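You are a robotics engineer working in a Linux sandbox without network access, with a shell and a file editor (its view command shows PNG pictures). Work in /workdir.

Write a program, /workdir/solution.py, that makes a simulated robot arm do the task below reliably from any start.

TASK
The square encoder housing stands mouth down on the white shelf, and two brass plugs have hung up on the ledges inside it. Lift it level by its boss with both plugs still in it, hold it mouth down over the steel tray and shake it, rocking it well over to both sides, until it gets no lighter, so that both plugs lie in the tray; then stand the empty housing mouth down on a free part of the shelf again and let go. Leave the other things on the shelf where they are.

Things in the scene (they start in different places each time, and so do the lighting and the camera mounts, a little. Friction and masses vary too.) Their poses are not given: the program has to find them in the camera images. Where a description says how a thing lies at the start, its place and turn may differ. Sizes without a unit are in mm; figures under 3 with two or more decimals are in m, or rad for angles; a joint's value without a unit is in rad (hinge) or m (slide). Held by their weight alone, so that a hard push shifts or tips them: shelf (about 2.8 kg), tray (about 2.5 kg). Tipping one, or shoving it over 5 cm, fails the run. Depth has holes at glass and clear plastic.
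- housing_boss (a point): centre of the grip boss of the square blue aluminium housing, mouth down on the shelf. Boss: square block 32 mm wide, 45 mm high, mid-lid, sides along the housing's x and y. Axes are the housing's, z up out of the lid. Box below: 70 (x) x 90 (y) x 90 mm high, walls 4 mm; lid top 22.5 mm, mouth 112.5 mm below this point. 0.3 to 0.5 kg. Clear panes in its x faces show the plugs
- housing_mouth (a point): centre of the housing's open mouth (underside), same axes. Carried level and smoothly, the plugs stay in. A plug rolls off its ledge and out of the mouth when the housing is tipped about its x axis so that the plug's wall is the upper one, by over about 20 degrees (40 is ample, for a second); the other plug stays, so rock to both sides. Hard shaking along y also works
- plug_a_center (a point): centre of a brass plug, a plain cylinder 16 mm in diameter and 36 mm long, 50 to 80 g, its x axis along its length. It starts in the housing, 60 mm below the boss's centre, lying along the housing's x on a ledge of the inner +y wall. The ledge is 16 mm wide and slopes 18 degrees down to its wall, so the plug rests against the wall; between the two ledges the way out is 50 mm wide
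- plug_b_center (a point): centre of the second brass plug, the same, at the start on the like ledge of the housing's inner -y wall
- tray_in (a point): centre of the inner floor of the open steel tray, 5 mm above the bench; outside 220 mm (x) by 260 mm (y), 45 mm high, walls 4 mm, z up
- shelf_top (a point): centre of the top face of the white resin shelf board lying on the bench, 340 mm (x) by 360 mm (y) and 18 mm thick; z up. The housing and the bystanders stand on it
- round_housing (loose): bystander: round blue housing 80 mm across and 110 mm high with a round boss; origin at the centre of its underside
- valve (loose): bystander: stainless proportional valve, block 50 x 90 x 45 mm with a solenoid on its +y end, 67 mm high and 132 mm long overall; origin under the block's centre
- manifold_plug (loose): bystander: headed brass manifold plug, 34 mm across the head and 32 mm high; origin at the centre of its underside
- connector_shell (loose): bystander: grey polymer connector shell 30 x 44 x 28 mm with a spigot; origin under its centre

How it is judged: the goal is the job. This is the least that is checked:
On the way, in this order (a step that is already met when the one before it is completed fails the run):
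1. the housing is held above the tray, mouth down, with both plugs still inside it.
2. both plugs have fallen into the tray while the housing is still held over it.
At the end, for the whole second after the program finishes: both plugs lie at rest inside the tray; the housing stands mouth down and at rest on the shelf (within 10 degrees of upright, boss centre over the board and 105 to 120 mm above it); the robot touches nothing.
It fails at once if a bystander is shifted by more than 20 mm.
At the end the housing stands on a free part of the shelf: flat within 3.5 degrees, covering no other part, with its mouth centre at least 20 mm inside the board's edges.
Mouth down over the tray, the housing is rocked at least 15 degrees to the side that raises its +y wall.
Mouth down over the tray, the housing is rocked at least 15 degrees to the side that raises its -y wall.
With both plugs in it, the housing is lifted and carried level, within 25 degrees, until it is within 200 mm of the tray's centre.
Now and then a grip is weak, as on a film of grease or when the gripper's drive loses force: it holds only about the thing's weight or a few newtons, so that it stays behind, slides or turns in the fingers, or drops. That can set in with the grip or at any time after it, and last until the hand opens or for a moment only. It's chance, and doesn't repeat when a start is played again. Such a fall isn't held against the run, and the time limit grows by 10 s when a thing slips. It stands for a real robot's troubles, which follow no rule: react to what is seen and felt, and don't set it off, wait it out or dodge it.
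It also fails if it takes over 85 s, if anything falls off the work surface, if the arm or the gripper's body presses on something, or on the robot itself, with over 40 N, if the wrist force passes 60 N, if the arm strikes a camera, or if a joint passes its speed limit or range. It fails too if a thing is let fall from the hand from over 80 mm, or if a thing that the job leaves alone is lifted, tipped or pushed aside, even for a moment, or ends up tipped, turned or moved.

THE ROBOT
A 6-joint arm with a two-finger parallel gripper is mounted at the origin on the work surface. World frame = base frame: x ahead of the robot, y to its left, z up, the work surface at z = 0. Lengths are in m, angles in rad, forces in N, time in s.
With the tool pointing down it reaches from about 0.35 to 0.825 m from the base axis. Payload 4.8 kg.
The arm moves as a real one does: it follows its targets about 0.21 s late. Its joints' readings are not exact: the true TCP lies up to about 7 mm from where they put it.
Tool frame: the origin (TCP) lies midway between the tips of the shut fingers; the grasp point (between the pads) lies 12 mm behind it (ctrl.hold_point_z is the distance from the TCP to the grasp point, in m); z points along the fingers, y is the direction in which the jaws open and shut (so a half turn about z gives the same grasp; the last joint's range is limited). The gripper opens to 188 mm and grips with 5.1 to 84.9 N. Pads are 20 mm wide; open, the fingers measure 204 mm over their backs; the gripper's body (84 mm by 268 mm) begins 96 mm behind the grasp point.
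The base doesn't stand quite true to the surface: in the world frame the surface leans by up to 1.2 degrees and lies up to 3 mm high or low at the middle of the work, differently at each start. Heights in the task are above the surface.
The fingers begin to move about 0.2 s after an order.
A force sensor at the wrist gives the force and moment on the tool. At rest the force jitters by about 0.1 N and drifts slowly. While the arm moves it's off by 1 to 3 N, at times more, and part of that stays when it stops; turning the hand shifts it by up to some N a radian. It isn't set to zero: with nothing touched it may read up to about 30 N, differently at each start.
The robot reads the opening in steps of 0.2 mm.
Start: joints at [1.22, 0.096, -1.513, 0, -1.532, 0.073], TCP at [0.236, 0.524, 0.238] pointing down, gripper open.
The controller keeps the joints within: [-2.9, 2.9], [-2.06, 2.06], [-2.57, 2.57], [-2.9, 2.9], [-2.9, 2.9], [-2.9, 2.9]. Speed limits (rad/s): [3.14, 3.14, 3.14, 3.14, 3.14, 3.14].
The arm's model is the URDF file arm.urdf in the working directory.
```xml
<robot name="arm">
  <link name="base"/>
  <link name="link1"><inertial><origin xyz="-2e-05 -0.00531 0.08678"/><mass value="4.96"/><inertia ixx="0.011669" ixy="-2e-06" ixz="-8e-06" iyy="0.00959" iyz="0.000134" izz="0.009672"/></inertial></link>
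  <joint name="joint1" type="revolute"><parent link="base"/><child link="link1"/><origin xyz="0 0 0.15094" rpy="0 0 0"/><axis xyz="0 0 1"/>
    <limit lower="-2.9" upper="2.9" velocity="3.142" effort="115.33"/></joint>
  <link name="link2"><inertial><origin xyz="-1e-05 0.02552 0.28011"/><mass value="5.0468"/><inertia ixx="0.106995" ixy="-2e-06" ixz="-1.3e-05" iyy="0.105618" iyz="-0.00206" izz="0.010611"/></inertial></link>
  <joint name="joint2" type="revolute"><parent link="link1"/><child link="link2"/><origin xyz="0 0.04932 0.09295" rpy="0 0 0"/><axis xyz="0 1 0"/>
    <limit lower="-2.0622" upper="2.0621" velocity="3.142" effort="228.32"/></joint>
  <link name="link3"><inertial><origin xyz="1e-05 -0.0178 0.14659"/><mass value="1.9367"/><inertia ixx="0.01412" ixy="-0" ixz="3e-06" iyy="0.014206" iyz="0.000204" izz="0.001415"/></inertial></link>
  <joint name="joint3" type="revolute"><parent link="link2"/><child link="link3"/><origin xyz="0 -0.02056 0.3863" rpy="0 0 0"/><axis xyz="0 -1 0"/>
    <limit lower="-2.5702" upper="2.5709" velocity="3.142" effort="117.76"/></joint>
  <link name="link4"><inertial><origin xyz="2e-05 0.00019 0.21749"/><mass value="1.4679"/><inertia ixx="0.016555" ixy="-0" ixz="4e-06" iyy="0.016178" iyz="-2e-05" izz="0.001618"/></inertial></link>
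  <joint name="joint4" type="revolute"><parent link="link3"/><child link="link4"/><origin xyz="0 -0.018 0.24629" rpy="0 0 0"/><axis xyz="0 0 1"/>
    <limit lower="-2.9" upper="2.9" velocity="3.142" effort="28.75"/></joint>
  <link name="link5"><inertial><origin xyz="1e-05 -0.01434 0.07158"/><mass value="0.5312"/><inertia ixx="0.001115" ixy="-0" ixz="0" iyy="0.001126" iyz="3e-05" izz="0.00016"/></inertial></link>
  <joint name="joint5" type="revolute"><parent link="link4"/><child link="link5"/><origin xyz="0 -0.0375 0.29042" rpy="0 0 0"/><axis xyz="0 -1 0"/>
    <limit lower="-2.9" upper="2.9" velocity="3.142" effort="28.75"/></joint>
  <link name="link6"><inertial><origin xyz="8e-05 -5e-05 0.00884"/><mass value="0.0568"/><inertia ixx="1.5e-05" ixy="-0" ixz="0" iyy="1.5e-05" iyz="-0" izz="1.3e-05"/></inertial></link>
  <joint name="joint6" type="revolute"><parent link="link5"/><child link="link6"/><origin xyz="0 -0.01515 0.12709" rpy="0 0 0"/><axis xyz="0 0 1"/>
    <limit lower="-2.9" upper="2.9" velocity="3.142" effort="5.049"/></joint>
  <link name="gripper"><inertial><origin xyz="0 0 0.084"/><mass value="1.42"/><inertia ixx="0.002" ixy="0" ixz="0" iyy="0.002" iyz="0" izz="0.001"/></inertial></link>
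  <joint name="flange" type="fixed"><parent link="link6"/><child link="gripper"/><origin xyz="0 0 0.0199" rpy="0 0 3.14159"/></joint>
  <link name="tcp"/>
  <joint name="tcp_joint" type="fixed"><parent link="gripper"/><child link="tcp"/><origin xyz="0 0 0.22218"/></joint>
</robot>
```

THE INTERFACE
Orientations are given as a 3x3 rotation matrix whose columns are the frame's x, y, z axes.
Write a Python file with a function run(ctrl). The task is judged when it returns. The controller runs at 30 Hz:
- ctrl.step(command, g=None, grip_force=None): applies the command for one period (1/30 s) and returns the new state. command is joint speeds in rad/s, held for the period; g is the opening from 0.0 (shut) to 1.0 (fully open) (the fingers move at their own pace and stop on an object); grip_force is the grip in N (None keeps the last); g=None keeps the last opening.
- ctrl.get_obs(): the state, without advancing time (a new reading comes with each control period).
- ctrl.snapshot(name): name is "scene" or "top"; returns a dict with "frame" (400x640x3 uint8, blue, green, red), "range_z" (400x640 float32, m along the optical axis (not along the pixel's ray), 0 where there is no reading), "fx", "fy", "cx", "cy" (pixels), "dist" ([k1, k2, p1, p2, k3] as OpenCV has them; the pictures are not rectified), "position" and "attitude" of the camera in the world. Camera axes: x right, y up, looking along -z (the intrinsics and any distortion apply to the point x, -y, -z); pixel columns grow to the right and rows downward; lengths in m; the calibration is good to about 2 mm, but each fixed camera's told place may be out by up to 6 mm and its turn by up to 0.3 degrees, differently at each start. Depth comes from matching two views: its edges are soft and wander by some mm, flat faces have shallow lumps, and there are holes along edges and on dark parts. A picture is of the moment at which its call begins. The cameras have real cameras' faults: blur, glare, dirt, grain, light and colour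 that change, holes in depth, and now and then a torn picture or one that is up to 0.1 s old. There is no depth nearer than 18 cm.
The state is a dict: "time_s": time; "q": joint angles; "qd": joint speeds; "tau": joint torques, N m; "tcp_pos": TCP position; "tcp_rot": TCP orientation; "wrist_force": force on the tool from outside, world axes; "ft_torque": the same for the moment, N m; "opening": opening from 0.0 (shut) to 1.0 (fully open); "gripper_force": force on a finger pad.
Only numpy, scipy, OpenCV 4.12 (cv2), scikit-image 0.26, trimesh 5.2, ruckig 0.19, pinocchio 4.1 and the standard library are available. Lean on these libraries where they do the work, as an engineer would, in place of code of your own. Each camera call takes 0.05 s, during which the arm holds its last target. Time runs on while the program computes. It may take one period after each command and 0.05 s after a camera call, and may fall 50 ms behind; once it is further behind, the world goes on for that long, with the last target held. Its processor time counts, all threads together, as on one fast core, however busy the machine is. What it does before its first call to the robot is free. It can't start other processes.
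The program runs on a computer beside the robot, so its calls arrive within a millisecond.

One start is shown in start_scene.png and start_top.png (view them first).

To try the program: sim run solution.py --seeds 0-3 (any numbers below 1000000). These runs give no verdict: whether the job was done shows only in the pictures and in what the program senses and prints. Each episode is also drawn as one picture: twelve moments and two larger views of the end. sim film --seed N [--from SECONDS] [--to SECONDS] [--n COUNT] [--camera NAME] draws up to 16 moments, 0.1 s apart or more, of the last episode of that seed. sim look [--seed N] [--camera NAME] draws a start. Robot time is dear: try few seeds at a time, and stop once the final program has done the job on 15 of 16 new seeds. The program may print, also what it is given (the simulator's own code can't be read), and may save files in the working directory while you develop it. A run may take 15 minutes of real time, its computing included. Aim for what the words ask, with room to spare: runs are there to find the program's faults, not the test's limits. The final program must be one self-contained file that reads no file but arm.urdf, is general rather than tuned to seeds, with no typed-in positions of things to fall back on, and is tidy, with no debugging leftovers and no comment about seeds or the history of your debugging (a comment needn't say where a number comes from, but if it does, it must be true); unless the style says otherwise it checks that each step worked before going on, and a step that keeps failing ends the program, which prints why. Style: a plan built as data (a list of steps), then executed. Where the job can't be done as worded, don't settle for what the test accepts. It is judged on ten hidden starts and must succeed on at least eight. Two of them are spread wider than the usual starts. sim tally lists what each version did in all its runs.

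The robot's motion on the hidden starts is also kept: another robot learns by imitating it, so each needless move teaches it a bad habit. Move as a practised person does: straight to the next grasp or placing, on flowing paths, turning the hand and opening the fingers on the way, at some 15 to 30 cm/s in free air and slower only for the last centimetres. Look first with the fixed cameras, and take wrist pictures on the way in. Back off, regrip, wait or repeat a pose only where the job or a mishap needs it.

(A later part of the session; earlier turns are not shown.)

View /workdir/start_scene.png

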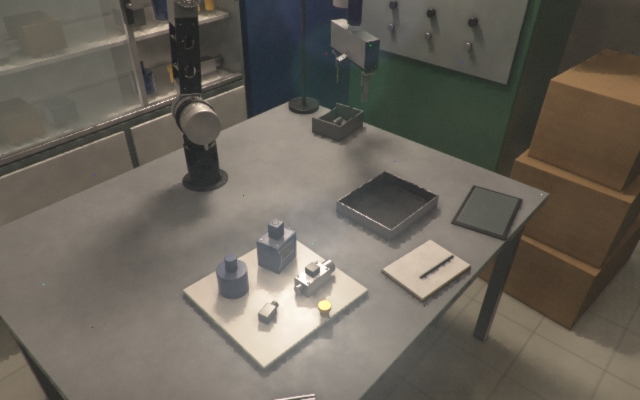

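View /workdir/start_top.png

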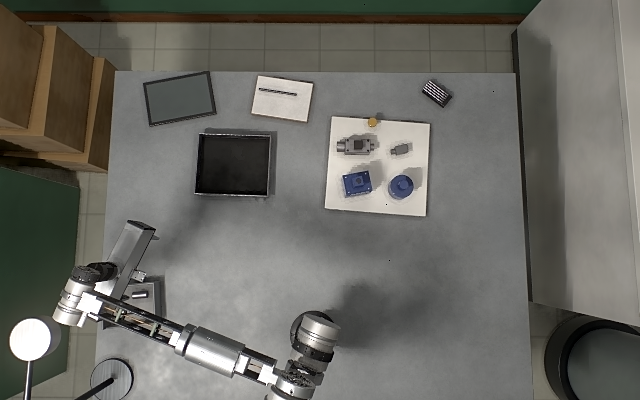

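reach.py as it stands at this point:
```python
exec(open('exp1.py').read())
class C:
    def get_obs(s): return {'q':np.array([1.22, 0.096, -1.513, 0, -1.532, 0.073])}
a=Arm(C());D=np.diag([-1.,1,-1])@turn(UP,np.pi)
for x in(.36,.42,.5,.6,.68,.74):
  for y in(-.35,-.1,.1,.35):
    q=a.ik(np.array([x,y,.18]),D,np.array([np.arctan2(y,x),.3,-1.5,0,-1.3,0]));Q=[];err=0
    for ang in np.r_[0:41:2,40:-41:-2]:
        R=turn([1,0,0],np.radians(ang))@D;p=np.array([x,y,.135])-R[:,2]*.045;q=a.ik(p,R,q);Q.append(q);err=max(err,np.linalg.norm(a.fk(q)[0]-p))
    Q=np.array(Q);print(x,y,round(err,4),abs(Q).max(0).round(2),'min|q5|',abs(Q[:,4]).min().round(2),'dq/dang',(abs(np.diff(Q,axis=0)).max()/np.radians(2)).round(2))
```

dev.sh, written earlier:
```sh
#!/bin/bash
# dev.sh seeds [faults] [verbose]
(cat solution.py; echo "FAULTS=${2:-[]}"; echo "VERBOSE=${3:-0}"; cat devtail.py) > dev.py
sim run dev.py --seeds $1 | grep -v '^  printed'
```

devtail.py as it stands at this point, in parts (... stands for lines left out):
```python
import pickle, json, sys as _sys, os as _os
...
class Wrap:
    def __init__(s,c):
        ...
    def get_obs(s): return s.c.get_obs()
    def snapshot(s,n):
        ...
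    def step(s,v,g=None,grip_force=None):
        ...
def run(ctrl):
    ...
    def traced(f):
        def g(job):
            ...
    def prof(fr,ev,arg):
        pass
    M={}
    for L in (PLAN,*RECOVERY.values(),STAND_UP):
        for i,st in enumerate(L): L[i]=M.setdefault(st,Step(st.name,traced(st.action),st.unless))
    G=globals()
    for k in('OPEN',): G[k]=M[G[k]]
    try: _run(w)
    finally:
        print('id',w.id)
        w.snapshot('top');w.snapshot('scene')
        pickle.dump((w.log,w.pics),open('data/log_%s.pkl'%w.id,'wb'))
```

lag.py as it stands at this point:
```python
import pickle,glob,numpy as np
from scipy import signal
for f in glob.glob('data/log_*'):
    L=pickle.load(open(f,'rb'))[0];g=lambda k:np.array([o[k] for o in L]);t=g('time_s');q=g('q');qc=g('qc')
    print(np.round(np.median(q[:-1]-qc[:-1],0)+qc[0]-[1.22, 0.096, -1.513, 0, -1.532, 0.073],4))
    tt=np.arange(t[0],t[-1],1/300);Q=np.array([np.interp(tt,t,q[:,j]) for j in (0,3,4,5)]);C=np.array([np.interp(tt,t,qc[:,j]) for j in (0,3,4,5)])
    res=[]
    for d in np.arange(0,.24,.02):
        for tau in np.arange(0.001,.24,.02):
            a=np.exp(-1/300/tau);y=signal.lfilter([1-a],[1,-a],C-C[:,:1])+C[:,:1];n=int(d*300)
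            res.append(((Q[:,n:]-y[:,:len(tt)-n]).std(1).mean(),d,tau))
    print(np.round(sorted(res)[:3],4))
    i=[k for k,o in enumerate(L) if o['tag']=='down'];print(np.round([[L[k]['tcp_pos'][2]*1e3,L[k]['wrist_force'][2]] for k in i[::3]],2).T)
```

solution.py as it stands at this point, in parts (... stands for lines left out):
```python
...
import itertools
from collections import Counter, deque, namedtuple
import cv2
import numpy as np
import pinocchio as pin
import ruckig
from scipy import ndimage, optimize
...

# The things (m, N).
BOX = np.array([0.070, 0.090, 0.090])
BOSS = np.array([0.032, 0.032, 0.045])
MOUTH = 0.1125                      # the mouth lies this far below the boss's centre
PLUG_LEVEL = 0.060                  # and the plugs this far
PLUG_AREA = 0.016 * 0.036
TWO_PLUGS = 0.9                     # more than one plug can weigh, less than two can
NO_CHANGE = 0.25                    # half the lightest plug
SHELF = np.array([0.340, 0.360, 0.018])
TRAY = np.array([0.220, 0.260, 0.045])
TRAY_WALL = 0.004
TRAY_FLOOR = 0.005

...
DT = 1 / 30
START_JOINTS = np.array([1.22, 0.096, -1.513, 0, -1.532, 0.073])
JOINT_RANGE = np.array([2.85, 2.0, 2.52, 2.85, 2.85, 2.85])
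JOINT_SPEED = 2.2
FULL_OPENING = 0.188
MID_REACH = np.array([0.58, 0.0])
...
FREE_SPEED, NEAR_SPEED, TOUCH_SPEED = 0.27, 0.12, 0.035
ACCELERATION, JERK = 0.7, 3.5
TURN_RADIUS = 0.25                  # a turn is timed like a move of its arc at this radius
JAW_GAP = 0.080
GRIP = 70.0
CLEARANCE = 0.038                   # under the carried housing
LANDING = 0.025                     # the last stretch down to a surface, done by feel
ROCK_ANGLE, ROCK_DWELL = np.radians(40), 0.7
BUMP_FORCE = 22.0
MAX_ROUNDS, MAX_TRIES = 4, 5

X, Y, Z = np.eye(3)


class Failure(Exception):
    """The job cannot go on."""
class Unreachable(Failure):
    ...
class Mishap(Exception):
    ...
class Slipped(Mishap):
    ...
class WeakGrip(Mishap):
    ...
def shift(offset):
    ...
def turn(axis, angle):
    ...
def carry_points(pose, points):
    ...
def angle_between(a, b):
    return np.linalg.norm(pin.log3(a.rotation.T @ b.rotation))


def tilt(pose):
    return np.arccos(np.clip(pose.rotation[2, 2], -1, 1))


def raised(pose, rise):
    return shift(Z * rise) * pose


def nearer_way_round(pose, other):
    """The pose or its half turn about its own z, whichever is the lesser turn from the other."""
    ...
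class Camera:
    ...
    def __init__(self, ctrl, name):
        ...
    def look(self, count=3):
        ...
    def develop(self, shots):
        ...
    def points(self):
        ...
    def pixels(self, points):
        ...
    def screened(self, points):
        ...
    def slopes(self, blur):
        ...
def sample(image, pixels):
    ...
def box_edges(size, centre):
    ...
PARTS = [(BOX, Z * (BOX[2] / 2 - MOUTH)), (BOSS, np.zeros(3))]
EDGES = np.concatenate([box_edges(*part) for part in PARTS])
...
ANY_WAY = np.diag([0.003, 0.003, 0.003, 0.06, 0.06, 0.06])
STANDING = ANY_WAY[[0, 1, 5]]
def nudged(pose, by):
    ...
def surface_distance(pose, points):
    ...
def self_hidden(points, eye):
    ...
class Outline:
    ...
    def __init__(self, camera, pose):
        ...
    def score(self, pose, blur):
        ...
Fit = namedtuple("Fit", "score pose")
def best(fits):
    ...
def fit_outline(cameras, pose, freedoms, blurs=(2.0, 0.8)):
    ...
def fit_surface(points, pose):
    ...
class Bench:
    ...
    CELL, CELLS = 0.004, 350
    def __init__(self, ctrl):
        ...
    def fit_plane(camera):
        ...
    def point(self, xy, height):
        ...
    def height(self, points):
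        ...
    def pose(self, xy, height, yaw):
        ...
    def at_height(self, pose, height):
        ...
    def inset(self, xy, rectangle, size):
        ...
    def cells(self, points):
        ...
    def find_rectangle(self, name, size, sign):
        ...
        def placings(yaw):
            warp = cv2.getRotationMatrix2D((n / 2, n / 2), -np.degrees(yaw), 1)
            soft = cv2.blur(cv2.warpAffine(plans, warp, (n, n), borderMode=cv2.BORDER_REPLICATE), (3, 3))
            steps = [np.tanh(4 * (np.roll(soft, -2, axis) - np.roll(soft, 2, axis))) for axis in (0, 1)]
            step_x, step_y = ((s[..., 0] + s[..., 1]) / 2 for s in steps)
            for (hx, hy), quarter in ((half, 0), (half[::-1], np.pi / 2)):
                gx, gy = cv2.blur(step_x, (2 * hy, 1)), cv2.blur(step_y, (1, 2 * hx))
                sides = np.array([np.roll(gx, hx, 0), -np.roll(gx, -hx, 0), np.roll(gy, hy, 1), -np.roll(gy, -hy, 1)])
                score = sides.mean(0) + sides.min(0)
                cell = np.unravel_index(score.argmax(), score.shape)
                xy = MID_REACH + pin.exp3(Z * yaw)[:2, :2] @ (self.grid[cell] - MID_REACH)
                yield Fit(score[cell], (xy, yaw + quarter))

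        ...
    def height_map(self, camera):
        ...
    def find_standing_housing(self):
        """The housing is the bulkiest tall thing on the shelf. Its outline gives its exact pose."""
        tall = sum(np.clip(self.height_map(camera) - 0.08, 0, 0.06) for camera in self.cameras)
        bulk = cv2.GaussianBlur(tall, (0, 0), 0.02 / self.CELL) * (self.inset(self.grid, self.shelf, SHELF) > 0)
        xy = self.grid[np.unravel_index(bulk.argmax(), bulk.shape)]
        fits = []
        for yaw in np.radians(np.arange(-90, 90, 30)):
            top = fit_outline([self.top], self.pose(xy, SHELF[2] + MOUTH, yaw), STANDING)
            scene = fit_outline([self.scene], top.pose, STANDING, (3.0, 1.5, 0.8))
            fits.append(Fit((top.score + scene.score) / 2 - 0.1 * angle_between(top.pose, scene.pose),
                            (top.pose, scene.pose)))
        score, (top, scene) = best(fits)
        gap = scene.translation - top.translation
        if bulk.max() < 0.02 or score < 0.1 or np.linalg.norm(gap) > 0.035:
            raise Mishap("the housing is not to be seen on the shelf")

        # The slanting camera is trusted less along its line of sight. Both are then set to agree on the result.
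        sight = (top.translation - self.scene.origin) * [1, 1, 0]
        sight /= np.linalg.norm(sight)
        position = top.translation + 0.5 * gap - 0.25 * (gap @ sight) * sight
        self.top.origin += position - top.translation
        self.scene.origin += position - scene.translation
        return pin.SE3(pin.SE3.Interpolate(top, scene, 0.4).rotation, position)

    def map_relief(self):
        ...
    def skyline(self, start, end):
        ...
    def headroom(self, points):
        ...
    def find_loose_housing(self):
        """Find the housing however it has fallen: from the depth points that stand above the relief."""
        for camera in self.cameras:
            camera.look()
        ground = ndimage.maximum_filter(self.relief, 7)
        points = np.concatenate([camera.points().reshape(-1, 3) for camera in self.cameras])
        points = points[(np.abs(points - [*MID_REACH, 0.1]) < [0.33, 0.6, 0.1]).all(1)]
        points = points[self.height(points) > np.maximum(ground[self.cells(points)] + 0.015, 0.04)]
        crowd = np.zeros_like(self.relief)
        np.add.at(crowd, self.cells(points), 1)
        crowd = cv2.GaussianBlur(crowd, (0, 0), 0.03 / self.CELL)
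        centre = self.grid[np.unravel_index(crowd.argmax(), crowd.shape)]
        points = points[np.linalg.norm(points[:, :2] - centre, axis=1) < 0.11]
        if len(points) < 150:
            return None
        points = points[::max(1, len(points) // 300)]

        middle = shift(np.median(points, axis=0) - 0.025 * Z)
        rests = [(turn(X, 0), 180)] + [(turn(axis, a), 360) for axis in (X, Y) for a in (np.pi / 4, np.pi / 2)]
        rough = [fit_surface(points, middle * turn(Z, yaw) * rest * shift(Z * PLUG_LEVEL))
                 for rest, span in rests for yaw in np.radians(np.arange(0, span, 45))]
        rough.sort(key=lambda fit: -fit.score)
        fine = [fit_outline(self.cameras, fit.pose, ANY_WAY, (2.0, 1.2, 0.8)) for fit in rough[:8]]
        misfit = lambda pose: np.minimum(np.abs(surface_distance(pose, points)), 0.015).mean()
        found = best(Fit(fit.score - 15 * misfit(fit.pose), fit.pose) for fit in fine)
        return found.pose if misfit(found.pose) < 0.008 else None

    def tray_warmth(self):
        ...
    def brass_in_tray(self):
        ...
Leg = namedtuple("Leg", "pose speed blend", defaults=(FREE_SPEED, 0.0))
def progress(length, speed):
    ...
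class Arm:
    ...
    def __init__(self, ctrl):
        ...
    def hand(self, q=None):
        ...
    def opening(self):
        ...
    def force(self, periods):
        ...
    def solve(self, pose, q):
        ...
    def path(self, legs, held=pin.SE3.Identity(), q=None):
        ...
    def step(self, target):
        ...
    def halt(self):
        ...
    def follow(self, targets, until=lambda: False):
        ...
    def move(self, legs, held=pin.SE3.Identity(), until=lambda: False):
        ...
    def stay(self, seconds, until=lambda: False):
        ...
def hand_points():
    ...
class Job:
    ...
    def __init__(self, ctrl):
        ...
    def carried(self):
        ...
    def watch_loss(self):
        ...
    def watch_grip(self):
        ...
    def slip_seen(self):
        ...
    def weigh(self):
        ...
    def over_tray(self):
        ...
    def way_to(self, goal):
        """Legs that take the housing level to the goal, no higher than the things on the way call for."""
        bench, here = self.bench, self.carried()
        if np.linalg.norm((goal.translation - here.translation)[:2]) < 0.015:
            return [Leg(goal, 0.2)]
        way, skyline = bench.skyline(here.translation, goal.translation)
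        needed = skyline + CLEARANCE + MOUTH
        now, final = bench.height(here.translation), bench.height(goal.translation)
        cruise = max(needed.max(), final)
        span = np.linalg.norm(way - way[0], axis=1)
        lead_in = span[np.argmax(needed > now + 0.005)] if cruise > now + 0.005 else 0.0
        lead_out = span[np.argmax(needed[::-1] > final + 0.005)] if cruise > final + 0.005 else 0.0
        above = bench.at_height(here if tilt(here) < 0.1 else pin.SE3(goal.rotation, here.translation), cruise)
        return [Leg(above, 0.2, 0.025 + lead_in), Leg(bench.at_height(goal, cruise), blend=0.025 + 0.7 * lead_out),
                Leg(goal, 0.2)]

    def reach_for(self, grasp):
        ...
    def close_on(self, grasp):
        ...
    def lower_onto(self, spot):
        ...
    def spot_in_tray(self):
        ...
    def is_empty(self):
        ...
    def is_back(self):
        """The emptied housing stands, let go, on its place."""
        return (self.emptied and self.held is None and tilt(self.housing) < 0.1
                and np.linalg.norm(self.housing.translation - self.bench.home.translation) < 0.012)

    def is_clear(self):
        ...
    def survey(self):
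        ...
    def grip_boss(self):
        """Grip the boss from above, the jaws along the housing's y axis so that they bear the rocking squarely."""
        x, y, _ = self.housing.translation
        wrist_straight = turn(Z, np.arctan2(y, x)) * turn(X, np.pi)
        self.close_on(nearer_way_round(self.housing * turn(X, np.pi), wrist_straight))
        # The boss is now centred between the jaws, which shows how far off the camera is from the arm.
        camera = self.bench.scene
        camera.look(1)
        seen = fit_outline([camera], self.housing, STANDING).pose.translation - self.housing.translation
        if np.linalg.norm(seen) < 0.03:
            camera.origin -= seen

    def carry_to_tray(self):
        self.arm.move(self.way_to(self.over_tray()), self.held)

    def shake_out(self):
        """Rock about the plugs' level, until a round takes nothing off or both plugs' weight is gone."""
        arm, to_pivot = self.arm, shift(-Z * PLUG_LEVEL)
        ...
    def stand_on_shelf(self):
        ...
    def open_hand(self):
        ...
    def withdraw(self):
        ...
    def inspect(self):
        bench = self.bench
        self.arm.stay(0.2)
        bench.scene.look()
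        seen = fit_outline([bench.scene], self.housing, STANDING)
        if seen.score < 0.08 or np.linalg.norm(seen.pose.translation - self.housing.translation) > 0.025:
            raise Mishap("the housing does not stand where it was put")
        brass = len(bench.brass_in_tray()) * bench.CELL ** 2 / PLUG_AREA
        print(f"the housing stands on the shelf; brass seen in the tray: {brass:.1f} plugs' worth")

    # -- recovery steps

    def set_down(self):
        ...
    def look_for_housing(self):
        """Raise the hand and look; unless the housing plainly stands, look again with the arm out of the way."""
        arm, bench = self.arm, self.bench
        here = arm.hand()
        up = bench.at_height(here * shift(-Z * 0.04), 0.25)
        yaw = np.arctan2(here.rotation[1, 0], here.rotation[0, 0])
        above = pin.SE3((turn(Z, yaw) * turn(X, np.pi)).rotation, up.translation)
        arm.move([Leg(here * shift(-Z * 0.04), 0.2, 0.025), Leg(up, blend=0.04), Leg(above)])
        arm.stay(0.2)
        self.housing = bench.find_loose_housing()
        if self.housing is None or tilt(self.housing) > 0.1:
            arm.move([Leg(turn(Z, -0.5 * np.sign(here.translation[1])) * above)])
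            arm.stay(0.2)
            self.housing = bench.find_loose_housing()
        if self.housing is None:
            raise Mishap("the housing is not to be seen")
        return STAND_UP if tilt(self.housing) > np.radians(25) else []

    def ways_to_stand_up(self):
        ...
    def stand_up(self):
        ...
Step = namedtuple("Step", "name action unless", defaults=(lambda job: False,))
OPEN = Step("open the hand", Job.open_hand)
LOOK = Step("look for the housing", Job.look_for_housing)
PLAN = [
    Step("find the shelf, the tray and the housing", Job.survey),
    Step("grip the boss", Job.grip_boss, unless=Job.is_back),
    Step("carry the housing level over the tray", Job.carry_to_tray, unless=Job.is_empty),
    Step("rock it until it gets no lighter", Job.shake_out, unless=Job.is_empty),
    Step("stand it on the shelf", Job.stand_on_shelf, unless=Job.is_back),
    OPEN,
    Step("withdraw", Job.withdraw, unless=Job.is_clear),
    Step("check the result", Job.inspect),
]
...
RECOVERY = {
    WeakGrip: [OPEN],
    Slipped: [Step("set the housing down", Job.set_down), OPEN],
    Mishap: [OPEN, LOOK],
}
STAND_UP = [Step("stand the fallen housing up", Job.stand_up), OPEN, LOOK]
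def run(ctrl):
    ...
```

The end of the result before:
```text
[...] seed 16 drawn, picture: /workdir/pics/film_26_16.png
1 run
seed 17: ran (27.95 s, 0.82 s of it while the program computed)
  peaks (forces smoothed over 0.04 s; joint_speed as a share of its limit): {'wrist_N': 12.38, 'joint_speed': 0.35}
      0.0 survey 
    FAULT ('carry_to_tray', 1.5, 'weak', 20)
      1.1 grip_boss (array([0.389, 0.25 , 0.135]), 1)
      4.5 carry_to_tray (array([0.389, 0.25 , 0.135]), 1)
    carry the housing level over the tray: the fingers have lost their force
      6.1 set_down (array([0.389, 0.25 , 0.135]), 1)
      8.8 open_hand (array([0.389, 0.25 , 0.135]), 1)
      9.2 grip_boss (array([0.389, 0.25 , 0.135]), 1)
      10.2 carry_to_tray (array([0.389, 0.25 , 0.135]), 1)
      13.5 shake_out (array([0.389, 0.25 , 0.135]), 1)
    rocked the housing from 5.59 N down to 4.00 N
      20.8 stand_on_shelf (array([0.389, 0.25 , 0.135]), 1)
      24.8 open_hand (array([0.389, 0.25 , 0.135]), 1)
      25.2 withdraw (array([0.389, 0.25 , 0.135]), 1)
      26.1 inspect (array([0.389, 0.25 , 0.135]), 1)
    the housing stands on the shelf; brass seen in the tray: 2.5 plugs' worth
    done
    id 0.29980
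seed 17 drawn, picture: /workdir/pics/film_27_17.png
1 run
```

```bash
cd /workdir; sim film --seed 14 --from 10 --to 40 --n 16
```

View /workdir/pics/film_25_14.png

```text
picture: /workdir/pics/part_0_14.png
```

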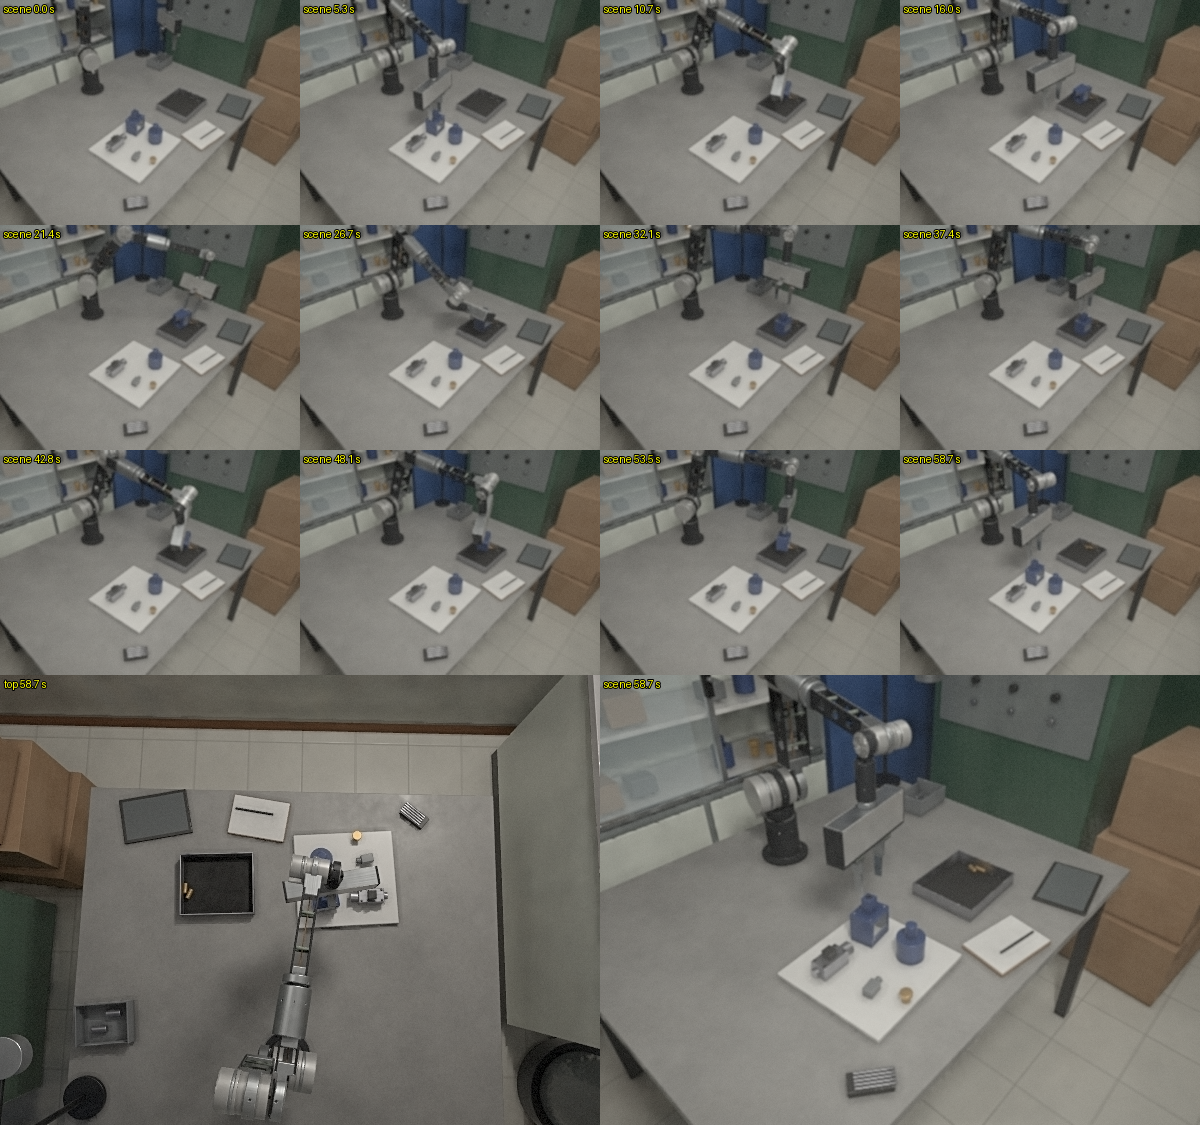

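```bash
cd /workdir; python - <<'E'
s=open('solution.py').read()
def rep(a,b):
    global s
    assert s.count(a)==1,(s.count(a),a)
    s=s.replace(a,b)
def between(a,b,new):
    global s
    i=s.index(a);j=s.index(b,i);s=s[:i]+new+s[j:]
between("        # The boss is now centred","    def carry_to_tray",'''        # The jaws have centred the boss, which shows how far the cameras are off from the arm.
        scene = self.bench.scene
        scene.look(1)
        error = fit_outline([scene], self.housing, STANDING).pose.translation - self.housing.translation
        if np.linalg.norm(error) < 0.03:
            for camera in self.bench.cameras:
                camera.origin -= error

''')
rep('''        found = best(Fit(fit.score - 15 * misfit(fit.pose), fit.pose) for fit in fine)
        return found.pose if misfit(found.pose) < 0.008 else None
''','''        pose = best(Fit(fit.score - 15 * misfit(fit.pose), fit.pose) for fit in fine).pose
        if tilt(pose) < STANDS_FLAT:
            middle = pose.act(-Z * PLUG_LEVEL)
            pose = self.pose(middle, self.height(middle) + PLUG_LEVEL, heading(pose))
        return pose if misfit(pose) < 0.008 else None
''')
rep('''def raised(pose''','''def heading(pose):
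    return np.arctan2(pose.rotation[1, 0], pose.rotation[0, 0])


def raised(pose''')
rep('''        yaw = np.arctan2(here.rotation[1, 0], here.rotation[0, 0])
        above = pin.SE3((turn(Z, yaw) * turn(X, np.pi)).rotation, up.translation)
''','''        above = shift(up.translation) * nearer_way_round(turn(Z, jaw_heading) * turn(X, np.pi), here)
''')
rep('''        up = bench.at_height(here * shift(-Z * 0.04), 0.25)
''','''        up = bench.at_height(here * shift(-Z * 0.04), 0.25)
        jaw_heading = heading(here * turn(Z, np.pi / 2)) + np.pi / 2
''')
rep("tilt(self.housing) > 0.1:","tilt(self.housing) > STANDS_FLAT:")
rep("tilt(self.housing) < 0.1\n","tilt(self.housing) < STANDS_FLAT\n")
rep("tilt(here) < 0.1 else","tilt(here) < STANDS_FLAT else")
rep("BUMP_FORCE = 22.0\n","STANDS_FLAT = np.radians(6)         # a smaller tilt is taken for the cameras' error\nBUMP_FORCE = 22.0\n")
rep("TWO_PLUGS = 0.9 ","TWO_PLUGS = 0.93")
rep('''        print(f"the housing stands on the shelf; brass seen in the tray: {brass:.1f} plugs' worth")
''','''        print(f"the housing stands on the shelf; brass seen in the tray: {brass:.1f} plugs' worth")
        if brass < 1.25:
            raise Failure("fewer than two plugs are to be seen in the tray")
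''')
open('solution.py','w').write(s)
d=open('devtail.py').read()
d=d.replace("pickle.dump((w.log,w.pics)","P=w.pics[:6]+[p for i,p in enumerate(w.pics) if i>5 and (p[0]!='look_for_housing' or (p[0],p[1])!=w.pics[i-1][:2])]\n        pickle.dump((w.log,P[:24])")
open('devtail.py','w').write(d)
E
rm data/log_0.28440.pkl
cat > t3.py <<'E'
from solution import *
import pickle,glob
class Fake:
    def __init__(s,P): s.P=P;s.i=0
    def snapshot(s,n): s.i+=1;return s.P[s.i-1][3]
import solution
src=open('solution.py').read().replace("cell = np.unravel_index(score.argmax()","ALL.append((name,yaw,score));cell = np.unravel_index(score.argmax()").replace("        gap = scene.translation - top.translation\n","        gap = scene.translation - top.translation;print('  housing',round(score,2),round(bulk.max(),3),(gap*1e3).round(),round(np.degrees(angle_between(top,scene)),1),'next',round(max([f.score for f in fits if min(angle_between(f.pose[0],top),angle_between(f.pose[0]*turn(Z,np.pi),top))>.3]+[0]),2),end='')\n")
ALL=[];exec(src)
for f in sorted(glob.glob('data/log_*')):
    ALL.clear();print(f[9:16],end='');b=Bench(Fake(pickle.load(open(f,'rb'))[1]))
    for n,p in(('shelf',b.shelf),('tray',b.tray)):
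        s1=s2=-9
        for name,yaw,sc in ALL:
            if name!=n:continue
            xy=(b.grid-MID_REACH)@pin.exp3(Z*yaw)[:2,:2].T+MID_REACH;far=np.linalg.norm(xy-p.translation[:2],axis=-1)>.06
            s1=max(s1,sc.max());s2=max(s2,sc[far].max())
        print(' |',n,'%.2f/%.2f'%(s1,s2),p.translation[:2].round(2),round(np.degrees(heading(p))),end='')
    print()
E
OMP_NUM_THREADS=1 python t3.py
cat > reach.py <<'E'
from solution import *
class C:
    hold_point_z=.0115
    def get_obs(s): return {'q':START_JOINTS,'wrist_force':np.zeros(3)}
a=Arm(C());held=turn(X,np.pi)
for r in(.3,.33,.36,.4,.7,.74,.78,.8,.82):
  out=[]
  for th in(-.6,0,.6):
    p=turn(Z,th)*shift([r,0,.195]);lv=p*shift(-Z*.06)
    try:
        q=a.path([Leg(p)],held)[-1];P=a.path([Leg(lv*turn(X,.7)),Leg(lv*turn(X,-.7)),Leg(lv)],held*shift(-Z*.06),q);out.append((len(P),abs(P).max(0).round(2)[2].item()))
    except Unreachable as e: out.append(str(e))
  print(r,out)
E
python reach.py
```

```text
0.24992  housing 0.26 0.071 [-5.  7.  0.] 1.4 next 0.16 | shelf 1.24/0.64 [ 0.61 -0.19] -4 | tray 1.56/0.81 [0.44 0.25] 4
0.25874  housing 0.28 0.074 [1. 2. 0.] 3.9 next 0.17 | shelf 1.32/0.52 [ 0.6  -0.26] 0 | tray 1.88/0.70 [0.61 0.11] -4
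0.26269  housing 0.25 0.069 [  7. -11.   0.] 5.4 next 0.17 | shelf 0.89/0.42 [0.51 0.31] -5 | tray 1.71/0.69 [ 0.47 -0.34] -3
0.26595  housing 0.3 0.076 [ 6. -9.  0.] 0.1 next 0.18 | shelf 1.14/0.53 [ 0.56 -0.2 ] -4 | tray 1.57/0.76 [0.55 0.33] -4
0.27065  housing 0.27 0.066 [ 5. -5. -0.] 2.7 next 0.18 | shelf 1.50/0.79 [0.56 0.19] -5 | tray 1.76/0.76 [ 0.52 -0.16] 0
0.28021  housing 0.29 0.073 [ 0. -3. -0.] 0.4 next 0.19 | shelf 1.57/0.56 [ 0.47 -0.17] -2 | tray 1.85/0.79 [0.55 0.17] -6
0.28596  housing 0.22 0.074 [ 7. 13. -0.] 0.6 next 0.13 | shelf 1.14/0.45 [ 0.58 -0.23] -2 | tray 1.29/0.73 [0.61 0.29] 6
0.29161  housing 0.28 0.072 [-7.  8.  0.] 1.8 next 0.19 | shelf 1.50/0.52 [0.54 0.19] -5 | tray 1.88/0.83 [ 0.5  -0.18] -4
0.29980  housing 0.29 0.063 [ 10. -10.  -0.] 0.6 next 0.19 | shelf 0.89/0.56 [0.47 0.17] -2 | tray 1.63/0.78 [ 0.53 -0.19] 0
0.30394  housing 0.28 0.071 [-12.   3.   0.] 0.7 next 0.19 | shelf 1.01/0.47 [ 0.51 -0.3 ] 3 | tray 1.47/0.73 [0.57 0.16] 5
0.31390  housing 0.34 0.059 [ 16. -12.  -0.] 0.8 next 0.24 | shelf 0.96/0.54 [0.45 0.2 ] 3 | tray 1.73/0.72 [ 0.62 -0.29] -2
0.32463  housing 0.3 0.074 [-6. -2.  0.] 0.0 next 0.19 | shelf 1.32/0.55 [ 0.52 -0.31] -4 | tray 1.54/0.80 [0.62 0.29] -5
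0.33073  housing 0.28 0.077 [3. 5. 0.] 2.4 next 0.18 | shelf 1.43/0.75 [0.47 0.2 ] -4 | tray 1.84/0.76 [ 0.56 -0.28] 4
0.33199  housing 0.33 0.068 [-1.  5.  0.] 1.4 next 0.2 | shelf 1.34/0.62 [0.52 0.09] -1 | tray 1.85/0.77 [ 0.5  -0.24] -1
0.3 [(132, 2.24), (132, 2.24), (132, 2.24)]
0.33 [(132, 2.19), (132, 2.19), (132, 2.19)]
0.36 [(132, 2.13), (132, 2.13), (132, 2.13)]
0.4 [(132, 2.05), (132, 2.05), (132, 2.05)]
0.7 [(132, 1.23), (132, 1.23), (132, 1.23)]
0.74 [(132, 1.07), (132, 1.07), (132, 1.07)]
0.78 [(132, 0.89), (132, 0.89), (132, 0.89)]
0.8 [(132, 0.79), (132, 0.79), (132, 0.79)]
0.82 [(132, 0.67), (132, 0.67), (132, 0.67)]
```

```bash
cd /workdir; python inhand.py data/log_* 2>&1| grep calib; ./dev.sh 18-19 "[('carry_to_tray',1.9,'open',.3)]" 1;  ./dev.sh 20-21 "[('stand_on_shelf',1.5,'open',.3)]" 1; ./dev.sh 22-23 "[('shake_out',5,'open',.3)]" 1
```

```text
data/log_0.24992.pkl calib [-1.4 -3.7 -0.1] 0.225
data/log_0.25874.pkl calib [-0.8 -4.7 -0. ] 0.264
data/log_0.26269.pkl calib [-0.4 -3.1  0. ] 0.272
data/log_0.26595.pkl calib [-0.5  0.1 -0. ] 0.226
data/log_0.27065.pkl calib [-0.8  0.8  0. ] 0.23
data/log_0.28021.pkl calib [-2.4 -6.2 -0.1] 0.277
data/log_0.28596.pkl calib [-2.4 -5.3  0. ] 0.136
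data/log_0.29161.pkl calib [-1.1 -1.4  0. ] 0.262
data/log_0.29980.pkl calib [0.8 3.6 0.1] 0.276
data/log_0.30394.pkl calib [-0.5 -0.8  0. ] 0.283
data/log_0.31390.pkl calib [-2.3  2.3  0. ] 0.289
data/log_0.32463.pkl calib [-1.3 -0.2  0. ] 0.282
data/log_0.33073.pkl calib [-0.3  0.4  0. ] 0.273
data/log_0.33199.pkl calib [-1.  -0.8  0. ] 0.271
seed 18: ran (15.55 s, 2.45 s of it while the program computed)
  peaks (forces smoothed over 0.04 s; joint_speed as a share of its limit): {'wrist_N': 8.5, 'joint_speed': 0.23}
      0.0 survey 
    FAULT ('carry_to_tray', 1.9, 'open', 0.3)
      0.8 grip_boss (array([ 0.459, -0.252,  0.126]), 1)
      5.8 carry_to_tray (array([ 0.459, -0.252,  0.126]), 1)
    carry the housing level over the tray: the fingers have lost their force
      8.0 set_down (array([ 0.459, -0.252,  0.126]), 1)
    set the housing down: the housing's weight is gone
      8.0 open_hand (array([ 0.459, -0.252,  0.126]), 1)
      8.4 look_for_housing (array([ 0.459, -0.252,  0.126]), 1)
      14.1 stand_up (array([0.569, 0.045, 0.034]), 119)
    stopped at 'stand the fallen housing up': there is no way to take the housing as it lies
    id 0.26068
seed 19: ran (27.63 s, 1.4 s of it while the program computed)
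  peaks (forces smoothed over 0.04 s; joint_speed as a share of its limit): {'wrist_N': 9.63, 'joint_speed': 0.35}
      0.0 survey 
    FAULT ('carry_to_tray', 1.9, 'open', 0.3)
      1.0 grip_boss (array([ 0.607, -0.149,  0.129]), 1)
      5.8 carry_to_tray (array([ 0.607, -0.149,  0.129]), 1)
    carry the housing level over the tray: the fingers have lost their force
      8.0 set_down (array([ 0.607, -0.149,  0.129]), 1)
    set the housing down: the housing's weight is gone
      8.0 open_hand (array([ 0.607, -0.149,  0.129]), 1)
      8.4 look_for_housing (array([ 0.607, -0.149,  0.129]), 1)
      10.5 grip_boss (array([0.527, 0.2  , 0.118]), 1)
      12.8 carry_to_tray (array([0.527, 0.2  , 0.118]), 1)
      14.2 shake_out (array([0.527, 0.2  , 0.118]), 1)
    rocked the housing from 5.73 N down to 4.69 N
      21.4 stand_on_shelf (array([0.527, 0.2  , 0.118]), 1)
      24.5 open_hand (array([ 0.607, -0.149,  0.129]), 1)
      24.9 withdraw (array([ 0.607, -0.149,  0.129]), 1)
      25.8 inspect (array([ 0.607, -0.149,  0.129]), 1)
    the housing stands on the shelf; brass seen in the tray: 1.7 plugs' worth
    done
    id 0.28304
seed 18 drawn, picture: /workdir/pics/film_29_18.png
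seed 19 drawn, picture: /workdir/pics/film_29_19.png
2 run
seed 20: ran (26.51 s, 2.71 s of it while the program computed)
  peaks (forces smoothed over 0.04 s; joint_speed as a share of its limit): {'wrist_N': 8.05, 'joint_speed': 0.34}
      0.0 survey 
    FAULT ('stand_on_shelf', 1.5, 'open', 0.3)
      1.2 grip_boss (array([ 0.358, -0.364,  0.133]), 1)
      6.5 carry_to_tray (array([ 0.358, -0.364,  0.133]), 1)
      10.0 shake_out (array([ 0.358, -0.364,  0.133]), 1)
    rocked the housing from 5.61 N down to 4.56 N
      17.3 stand_on_shelf (array([ 0.358, -0.364,  0.133]), 1)
    stand it on the shelf: the fingers have lost their force
      19.1 set_down (array([ 0.358, -0.364,  0.133]), 1)
    set the housing down: the housing's weight is gone
      19.1 open_hand (array([ 0.358, -0.364,  0.133]), 1)
      19.5 look_for_housing (array([ 0.358, -0.364,  0.133]), 1)
      25.1 stand_up (array([ 0.361, -0.554,  0.041]), 92)
    stopped at 'stand the fallen housing up': there is no way to take the housing as it lies
    id 0.28081
seed 21: ran (42.86 s, 3.61 s of it while the program computed)
  peaks (forces smoothed over 0.04 s; joint_speed as a share of its limit): {'wrist_N': 8.43, 'joint_speed': 0.59}
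      0.0 survey 
    FAULT ('stand_on_shelf', 1.5, 'open', 0.3)
      1.0 grip_boss (array([0.372, 0.349, 0.132]), 1)
      3.8 carry_to_tray (array([0.372, 0.349, 0.132]), 1)
      7.7 shake_out (array([0.372, 0.349, 0.132]), 1)
    rocked the housing from 4.79 N down to 3.73 N
      15.0 stand_on_shelf (array([0.372, 0.349, 0.132]), 1)
    stand it on the shelf: the fingers have lost their force
      16.9 set_down (array([0.372, 0.349, 0.132]), 1)
    set the housing down: the housing's weight is gone
      16.9 open_hand (array([0.372, 0.349, 0.132]), 1)
      17.3 look_for_housing (array([0.372, 0.349, 0.132]), 1)
      22.4 stand_up (array([0.605, 0.03 , 0.042]), 91)
      33.5 open_hand (array([ 0.594, -0.314,  0.119]), 1)
      33.9 look_for_housing (array([ 0.594, -0.314,  0.119]), 1)
      38.1 grip_boss (array([ 0.594, -0.321,  0.119]), 1)
      41.4 stand_on_shelf (array([ 0.594, -0.321,  0.119]), 1)
    stopped at 'stand it on the shelf': the arm cannot bring the hand to [0.435 0.16  0.246]
    id 0.33294
seed 20 drawn, picture: /workdir/pics/film_31_20.png
seed 21 drawn, picture: /workdir/pics/film_31_21.png
2 run
seed 22: ran (52.16 s, 3.32 s of it while the program computed)
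  peaks (forces smoothed over 0.04 s; joint_speed as a share of its limit): {'wrist_N': 13.9, 'joint_speed': 0.37}
      0.0 survey 
    FAULT ('shake_out', 5, 'open', 0.3)
      1.0 grip_boss (array([ 0.617, -0.143,  0.131]), 0)
      5.8 carry_to_tray (array([ 0.617, -0.143,  0.131]), 0)
      8.4 shake_out (array([ 0.617, -0.143,  0.131]), 0)
    rock it until it gets no lighter: the fingers have lost their force
      13.8 set_down (array([ 0.617, -0.143,  0.131]), 0)
    set the housing down: the housing's weight is gone
      13.8 open_hand (array([ 0.617, -0.143,  0.131]), 0)
      14.2 look_for_housing (array([ 0.617, -0.143,  0.131]), 0)
      20.2 stand_up (array([0.626, 0.139, 0.059]), 84)
      29.4 open_hand (array([0.578, 0.26 , 0.117]), 0)
      29.8 look_for_housing (array([0.578, 0.26 , 0.117]), 0)
      33.9 grip_boss (array([0.584, 0.259, 0.116]), 0)
      37.3 carry_to_tray (array([0.584, 0.259, 0.116]), 0)
      38.3 shake_out (array([0.584, 0.259, 0.116]), 0)
    rocked the housing from 3.76 N down to 3.56 N
      45.5 stand_on_shelf (array([0.584, 0.259, 0.116]), 0)
      49.0 open_hand (array([ 0.617, -0.143,  0.131]), 0)
      49.4 withdraw (array([ 0.617, -0.143,  0.131]), 0)
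      50.3 inspect (array([ 0.617, -0.143,  0.131]), 0)
    the housing stands on the shelf; brass seen in the tray: 2.0 plugs' worth
    done
    id 0.28833
seed 23: ran (35.37 s, 1.72 s of it while the program computed)
  peaks (forces smoothed over 0.04 s; joint_speed as a share of its limit): {'wrist_N': 9.83, 'joint_speed': 0.34}
      0.0 survey 
    FAULT ('shake_out', 5, 'open', 0.3)
      1.0 grip_boss (array([0.604, 0.261, 0.129]), 1)
      4.7 carry_to_tray (array([0.604, 0.261, 0.129]), 1)
      8.2 shake_out (array([0.604, 0.261, 0.129]), 1)
    rock it until it gets no lighter: the fingers have lost their force
      13.5 set_down (array([0.604, 0.261, 0.129]), 1)
    set the housing down: the housing's weight is gone
      13.5 open_hand (array([0.604, 0.261, 0.129]), 1)
      13.9 look_for_housing (array([0.604, 0.261, 0.129]), 1)
      16.9 grip_boss (array([ 0.657, -0.315,  0.122]), 1)
      19.3 carry_to_tray (array([ 0.657, -0.315,  0.122]), 1)
      20.6 shake_out (array([ 0.657, -0.315,  0.122]), 1)
    rocked the housing from 4.49 N down to 4.47 N
      28.0 stand_on_shelf (array([ 0.657, -0.315,  0.122]), 1)
      32.2 open_hand (array([0.604, 0.261, 0.129]), 1)
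      32.6 withdraw (array([0.604, 0.261, 0.129]), 1)
      33.5 inspect (array([0.604, 0.261, 0.129]), 1)
    the housing stands on the shelf; brass seen in the tray: 2.0 plugs' worth
    done
    id 0.27980
seed 22 drawn, picture: /workdir/pics/film_33_22.png
seed 23 drawn, picture: /workdir/pics/film_33_23.png
2 run
```

View /workdir/pics/film_29_18.png

View /workdir/pics/film_31_20.png

View /workdir/pics/film_31_21.png

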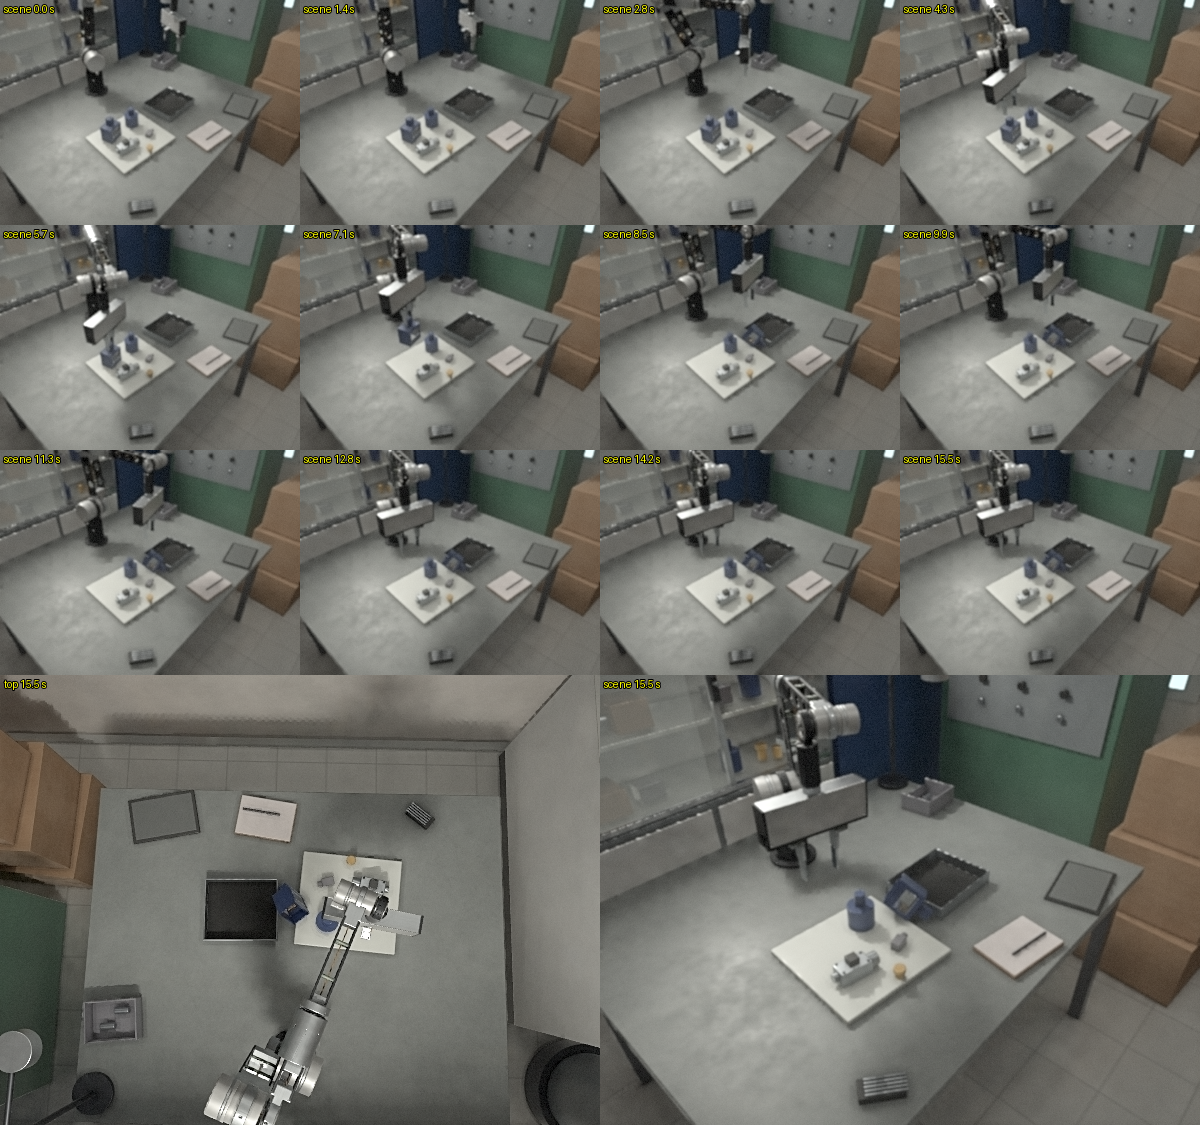

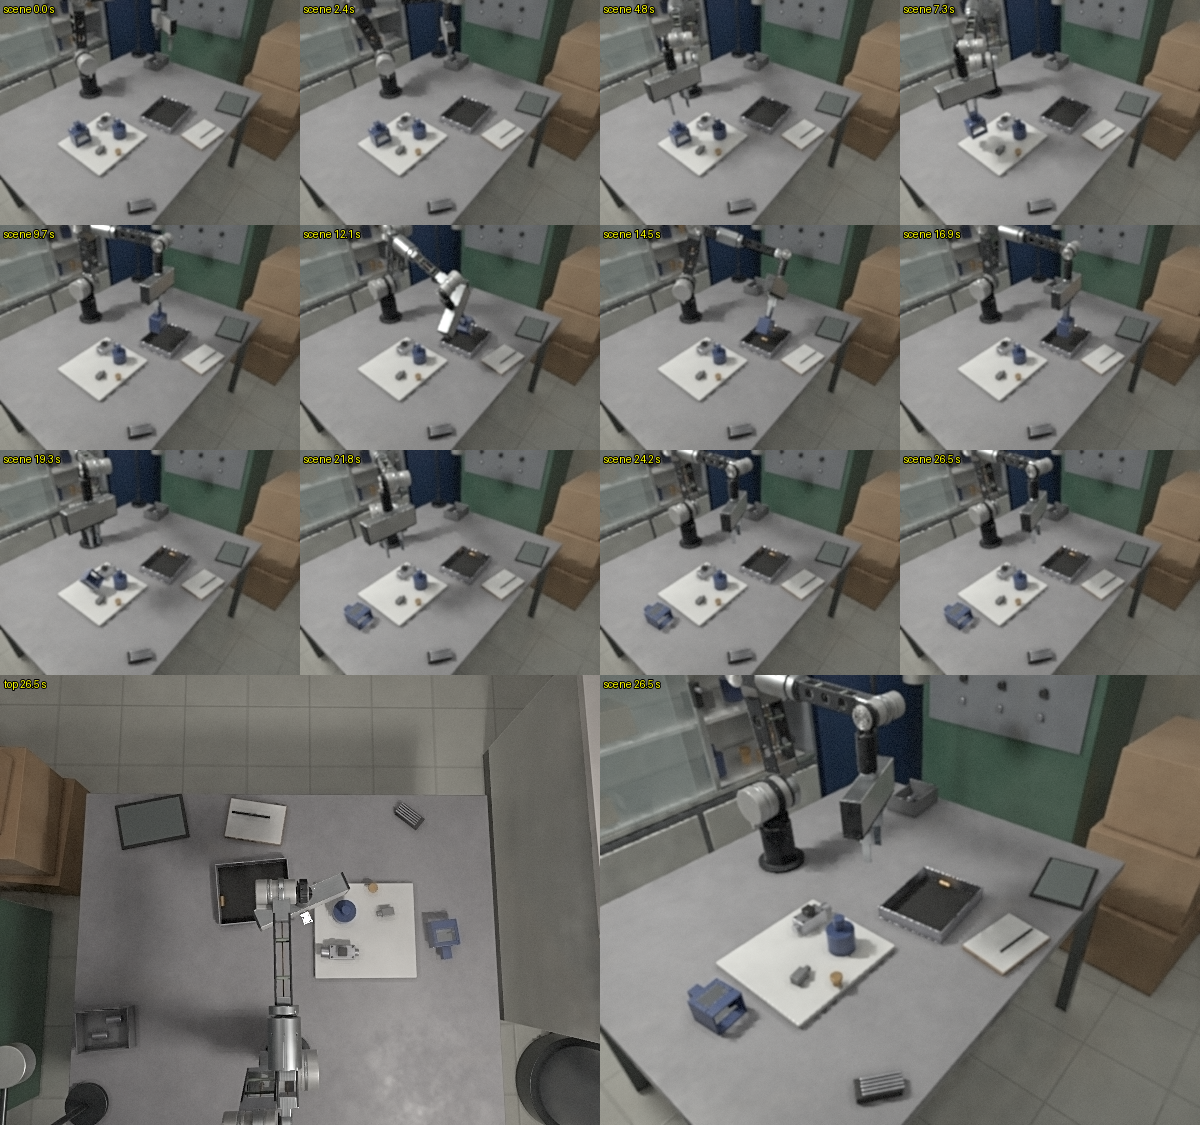

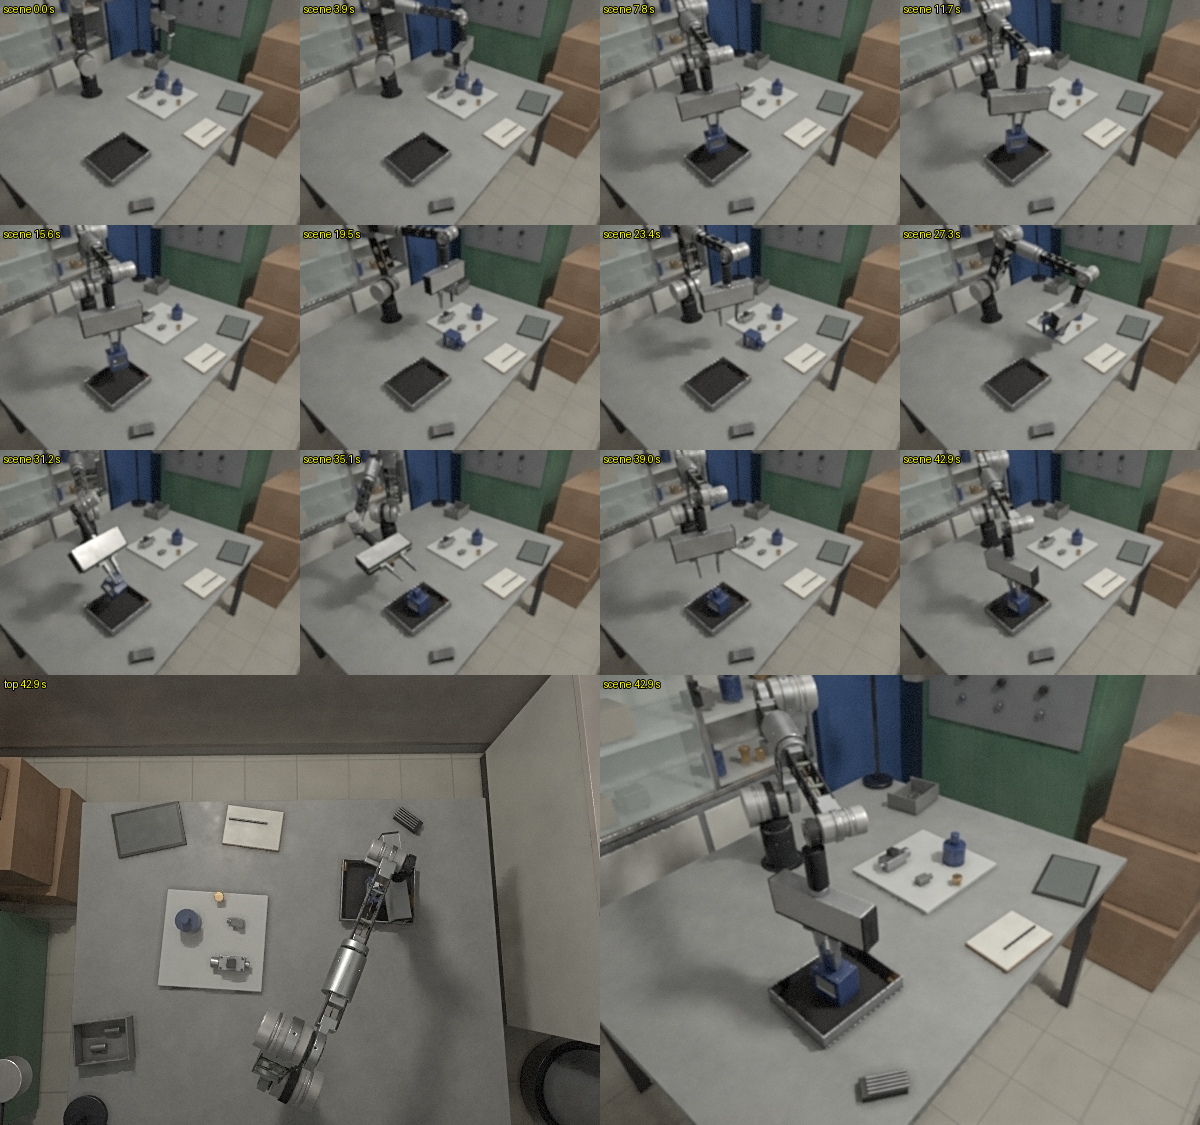

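```bash
cd /workdir; cat > t4.py <<'E'
from solution import *
import pickle,sys,time
class Fake:
    hold_point_z=.0115
    def __init__(s,P): s.P=P;s.i=0;s.fix=None
    def snapshot(s,n):
        if s.fix: return s.fix[n]
        s.i+=1;return s.P[s.i-1][3]
    def get_obs(s): return s.o
for f in sys.argv[1:]:
    L,P=pickle.load(open(f,'rb'));c=Fake(P);c.o=L[-1];j=Job(c);j.survey();c.fix={p[1]:p[3] for p in P[-2:]}
    j.housing=j.bench.find_loose_housing();print(f,j.housing.translation,j.housing.rotation.round(2))
    for quarter, lean in itertools.product(range(2), [0, 30, -30, 45, -45, 60, -60, 72, -72,90,-90]):
        g = j.housing * turn(Z, quarter * np.pi / 2) * turn(X, np.pi) * turn(Y, np.radians(lean));sl=180-np.degrees(tilt(g))
        if sl<65: print(quarter,lean,round(sl),round(j.bench.headroom(carry_points(g,hand_points())),3))
    o=j.arm.path
    def path(*a):
        try: return o(*a)
        except Unreachable as e: C[(len(a),str(e)[:60])]+=1;raise
    C=Counter();j.arm.path=path;j.close_on=lambda g:1/0;print(len(j.ways_to_stand_up()));t=time.time()
    try: j.stand_up()
    except Exception as e: print(repr(e),time.time()-t,C.most_common(8))
E
OMP_NUM_THREADS=1 python t4.py data/log_0.26068.pkl data/log_0.28081.pkl
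```

```text
data/log_0.26068.pkl [0.56793674 0.04485946 0.03277716] [[-0.53  0.28  0.8 ]
 [ 0.78  0.53  0.34]
 [-0.33  0.8  -0.5 ]]
1 -60 64 -0.047
1 -72 52 -0.043
1 -90 37 -0.043
0
Failure('there is no way to take the housing as it lies') 0.06518793106079102 []
data/log_0.28081.pkl [ 0.35835547 -0.55901239  0.04195495] [[ 0.02  0.11 -0.99]
 [ 0.   -0.99 -0.11]
 [-1.    0.   -0.02]]
0 30 61 -0.157
0 45 46 -0.13
0 60 31 -0.106
0 72 19 -0.089
0 90 1 -0.069
0
Failure('there is no way to take the housing as it lies') 0.0644078254699707 []
```

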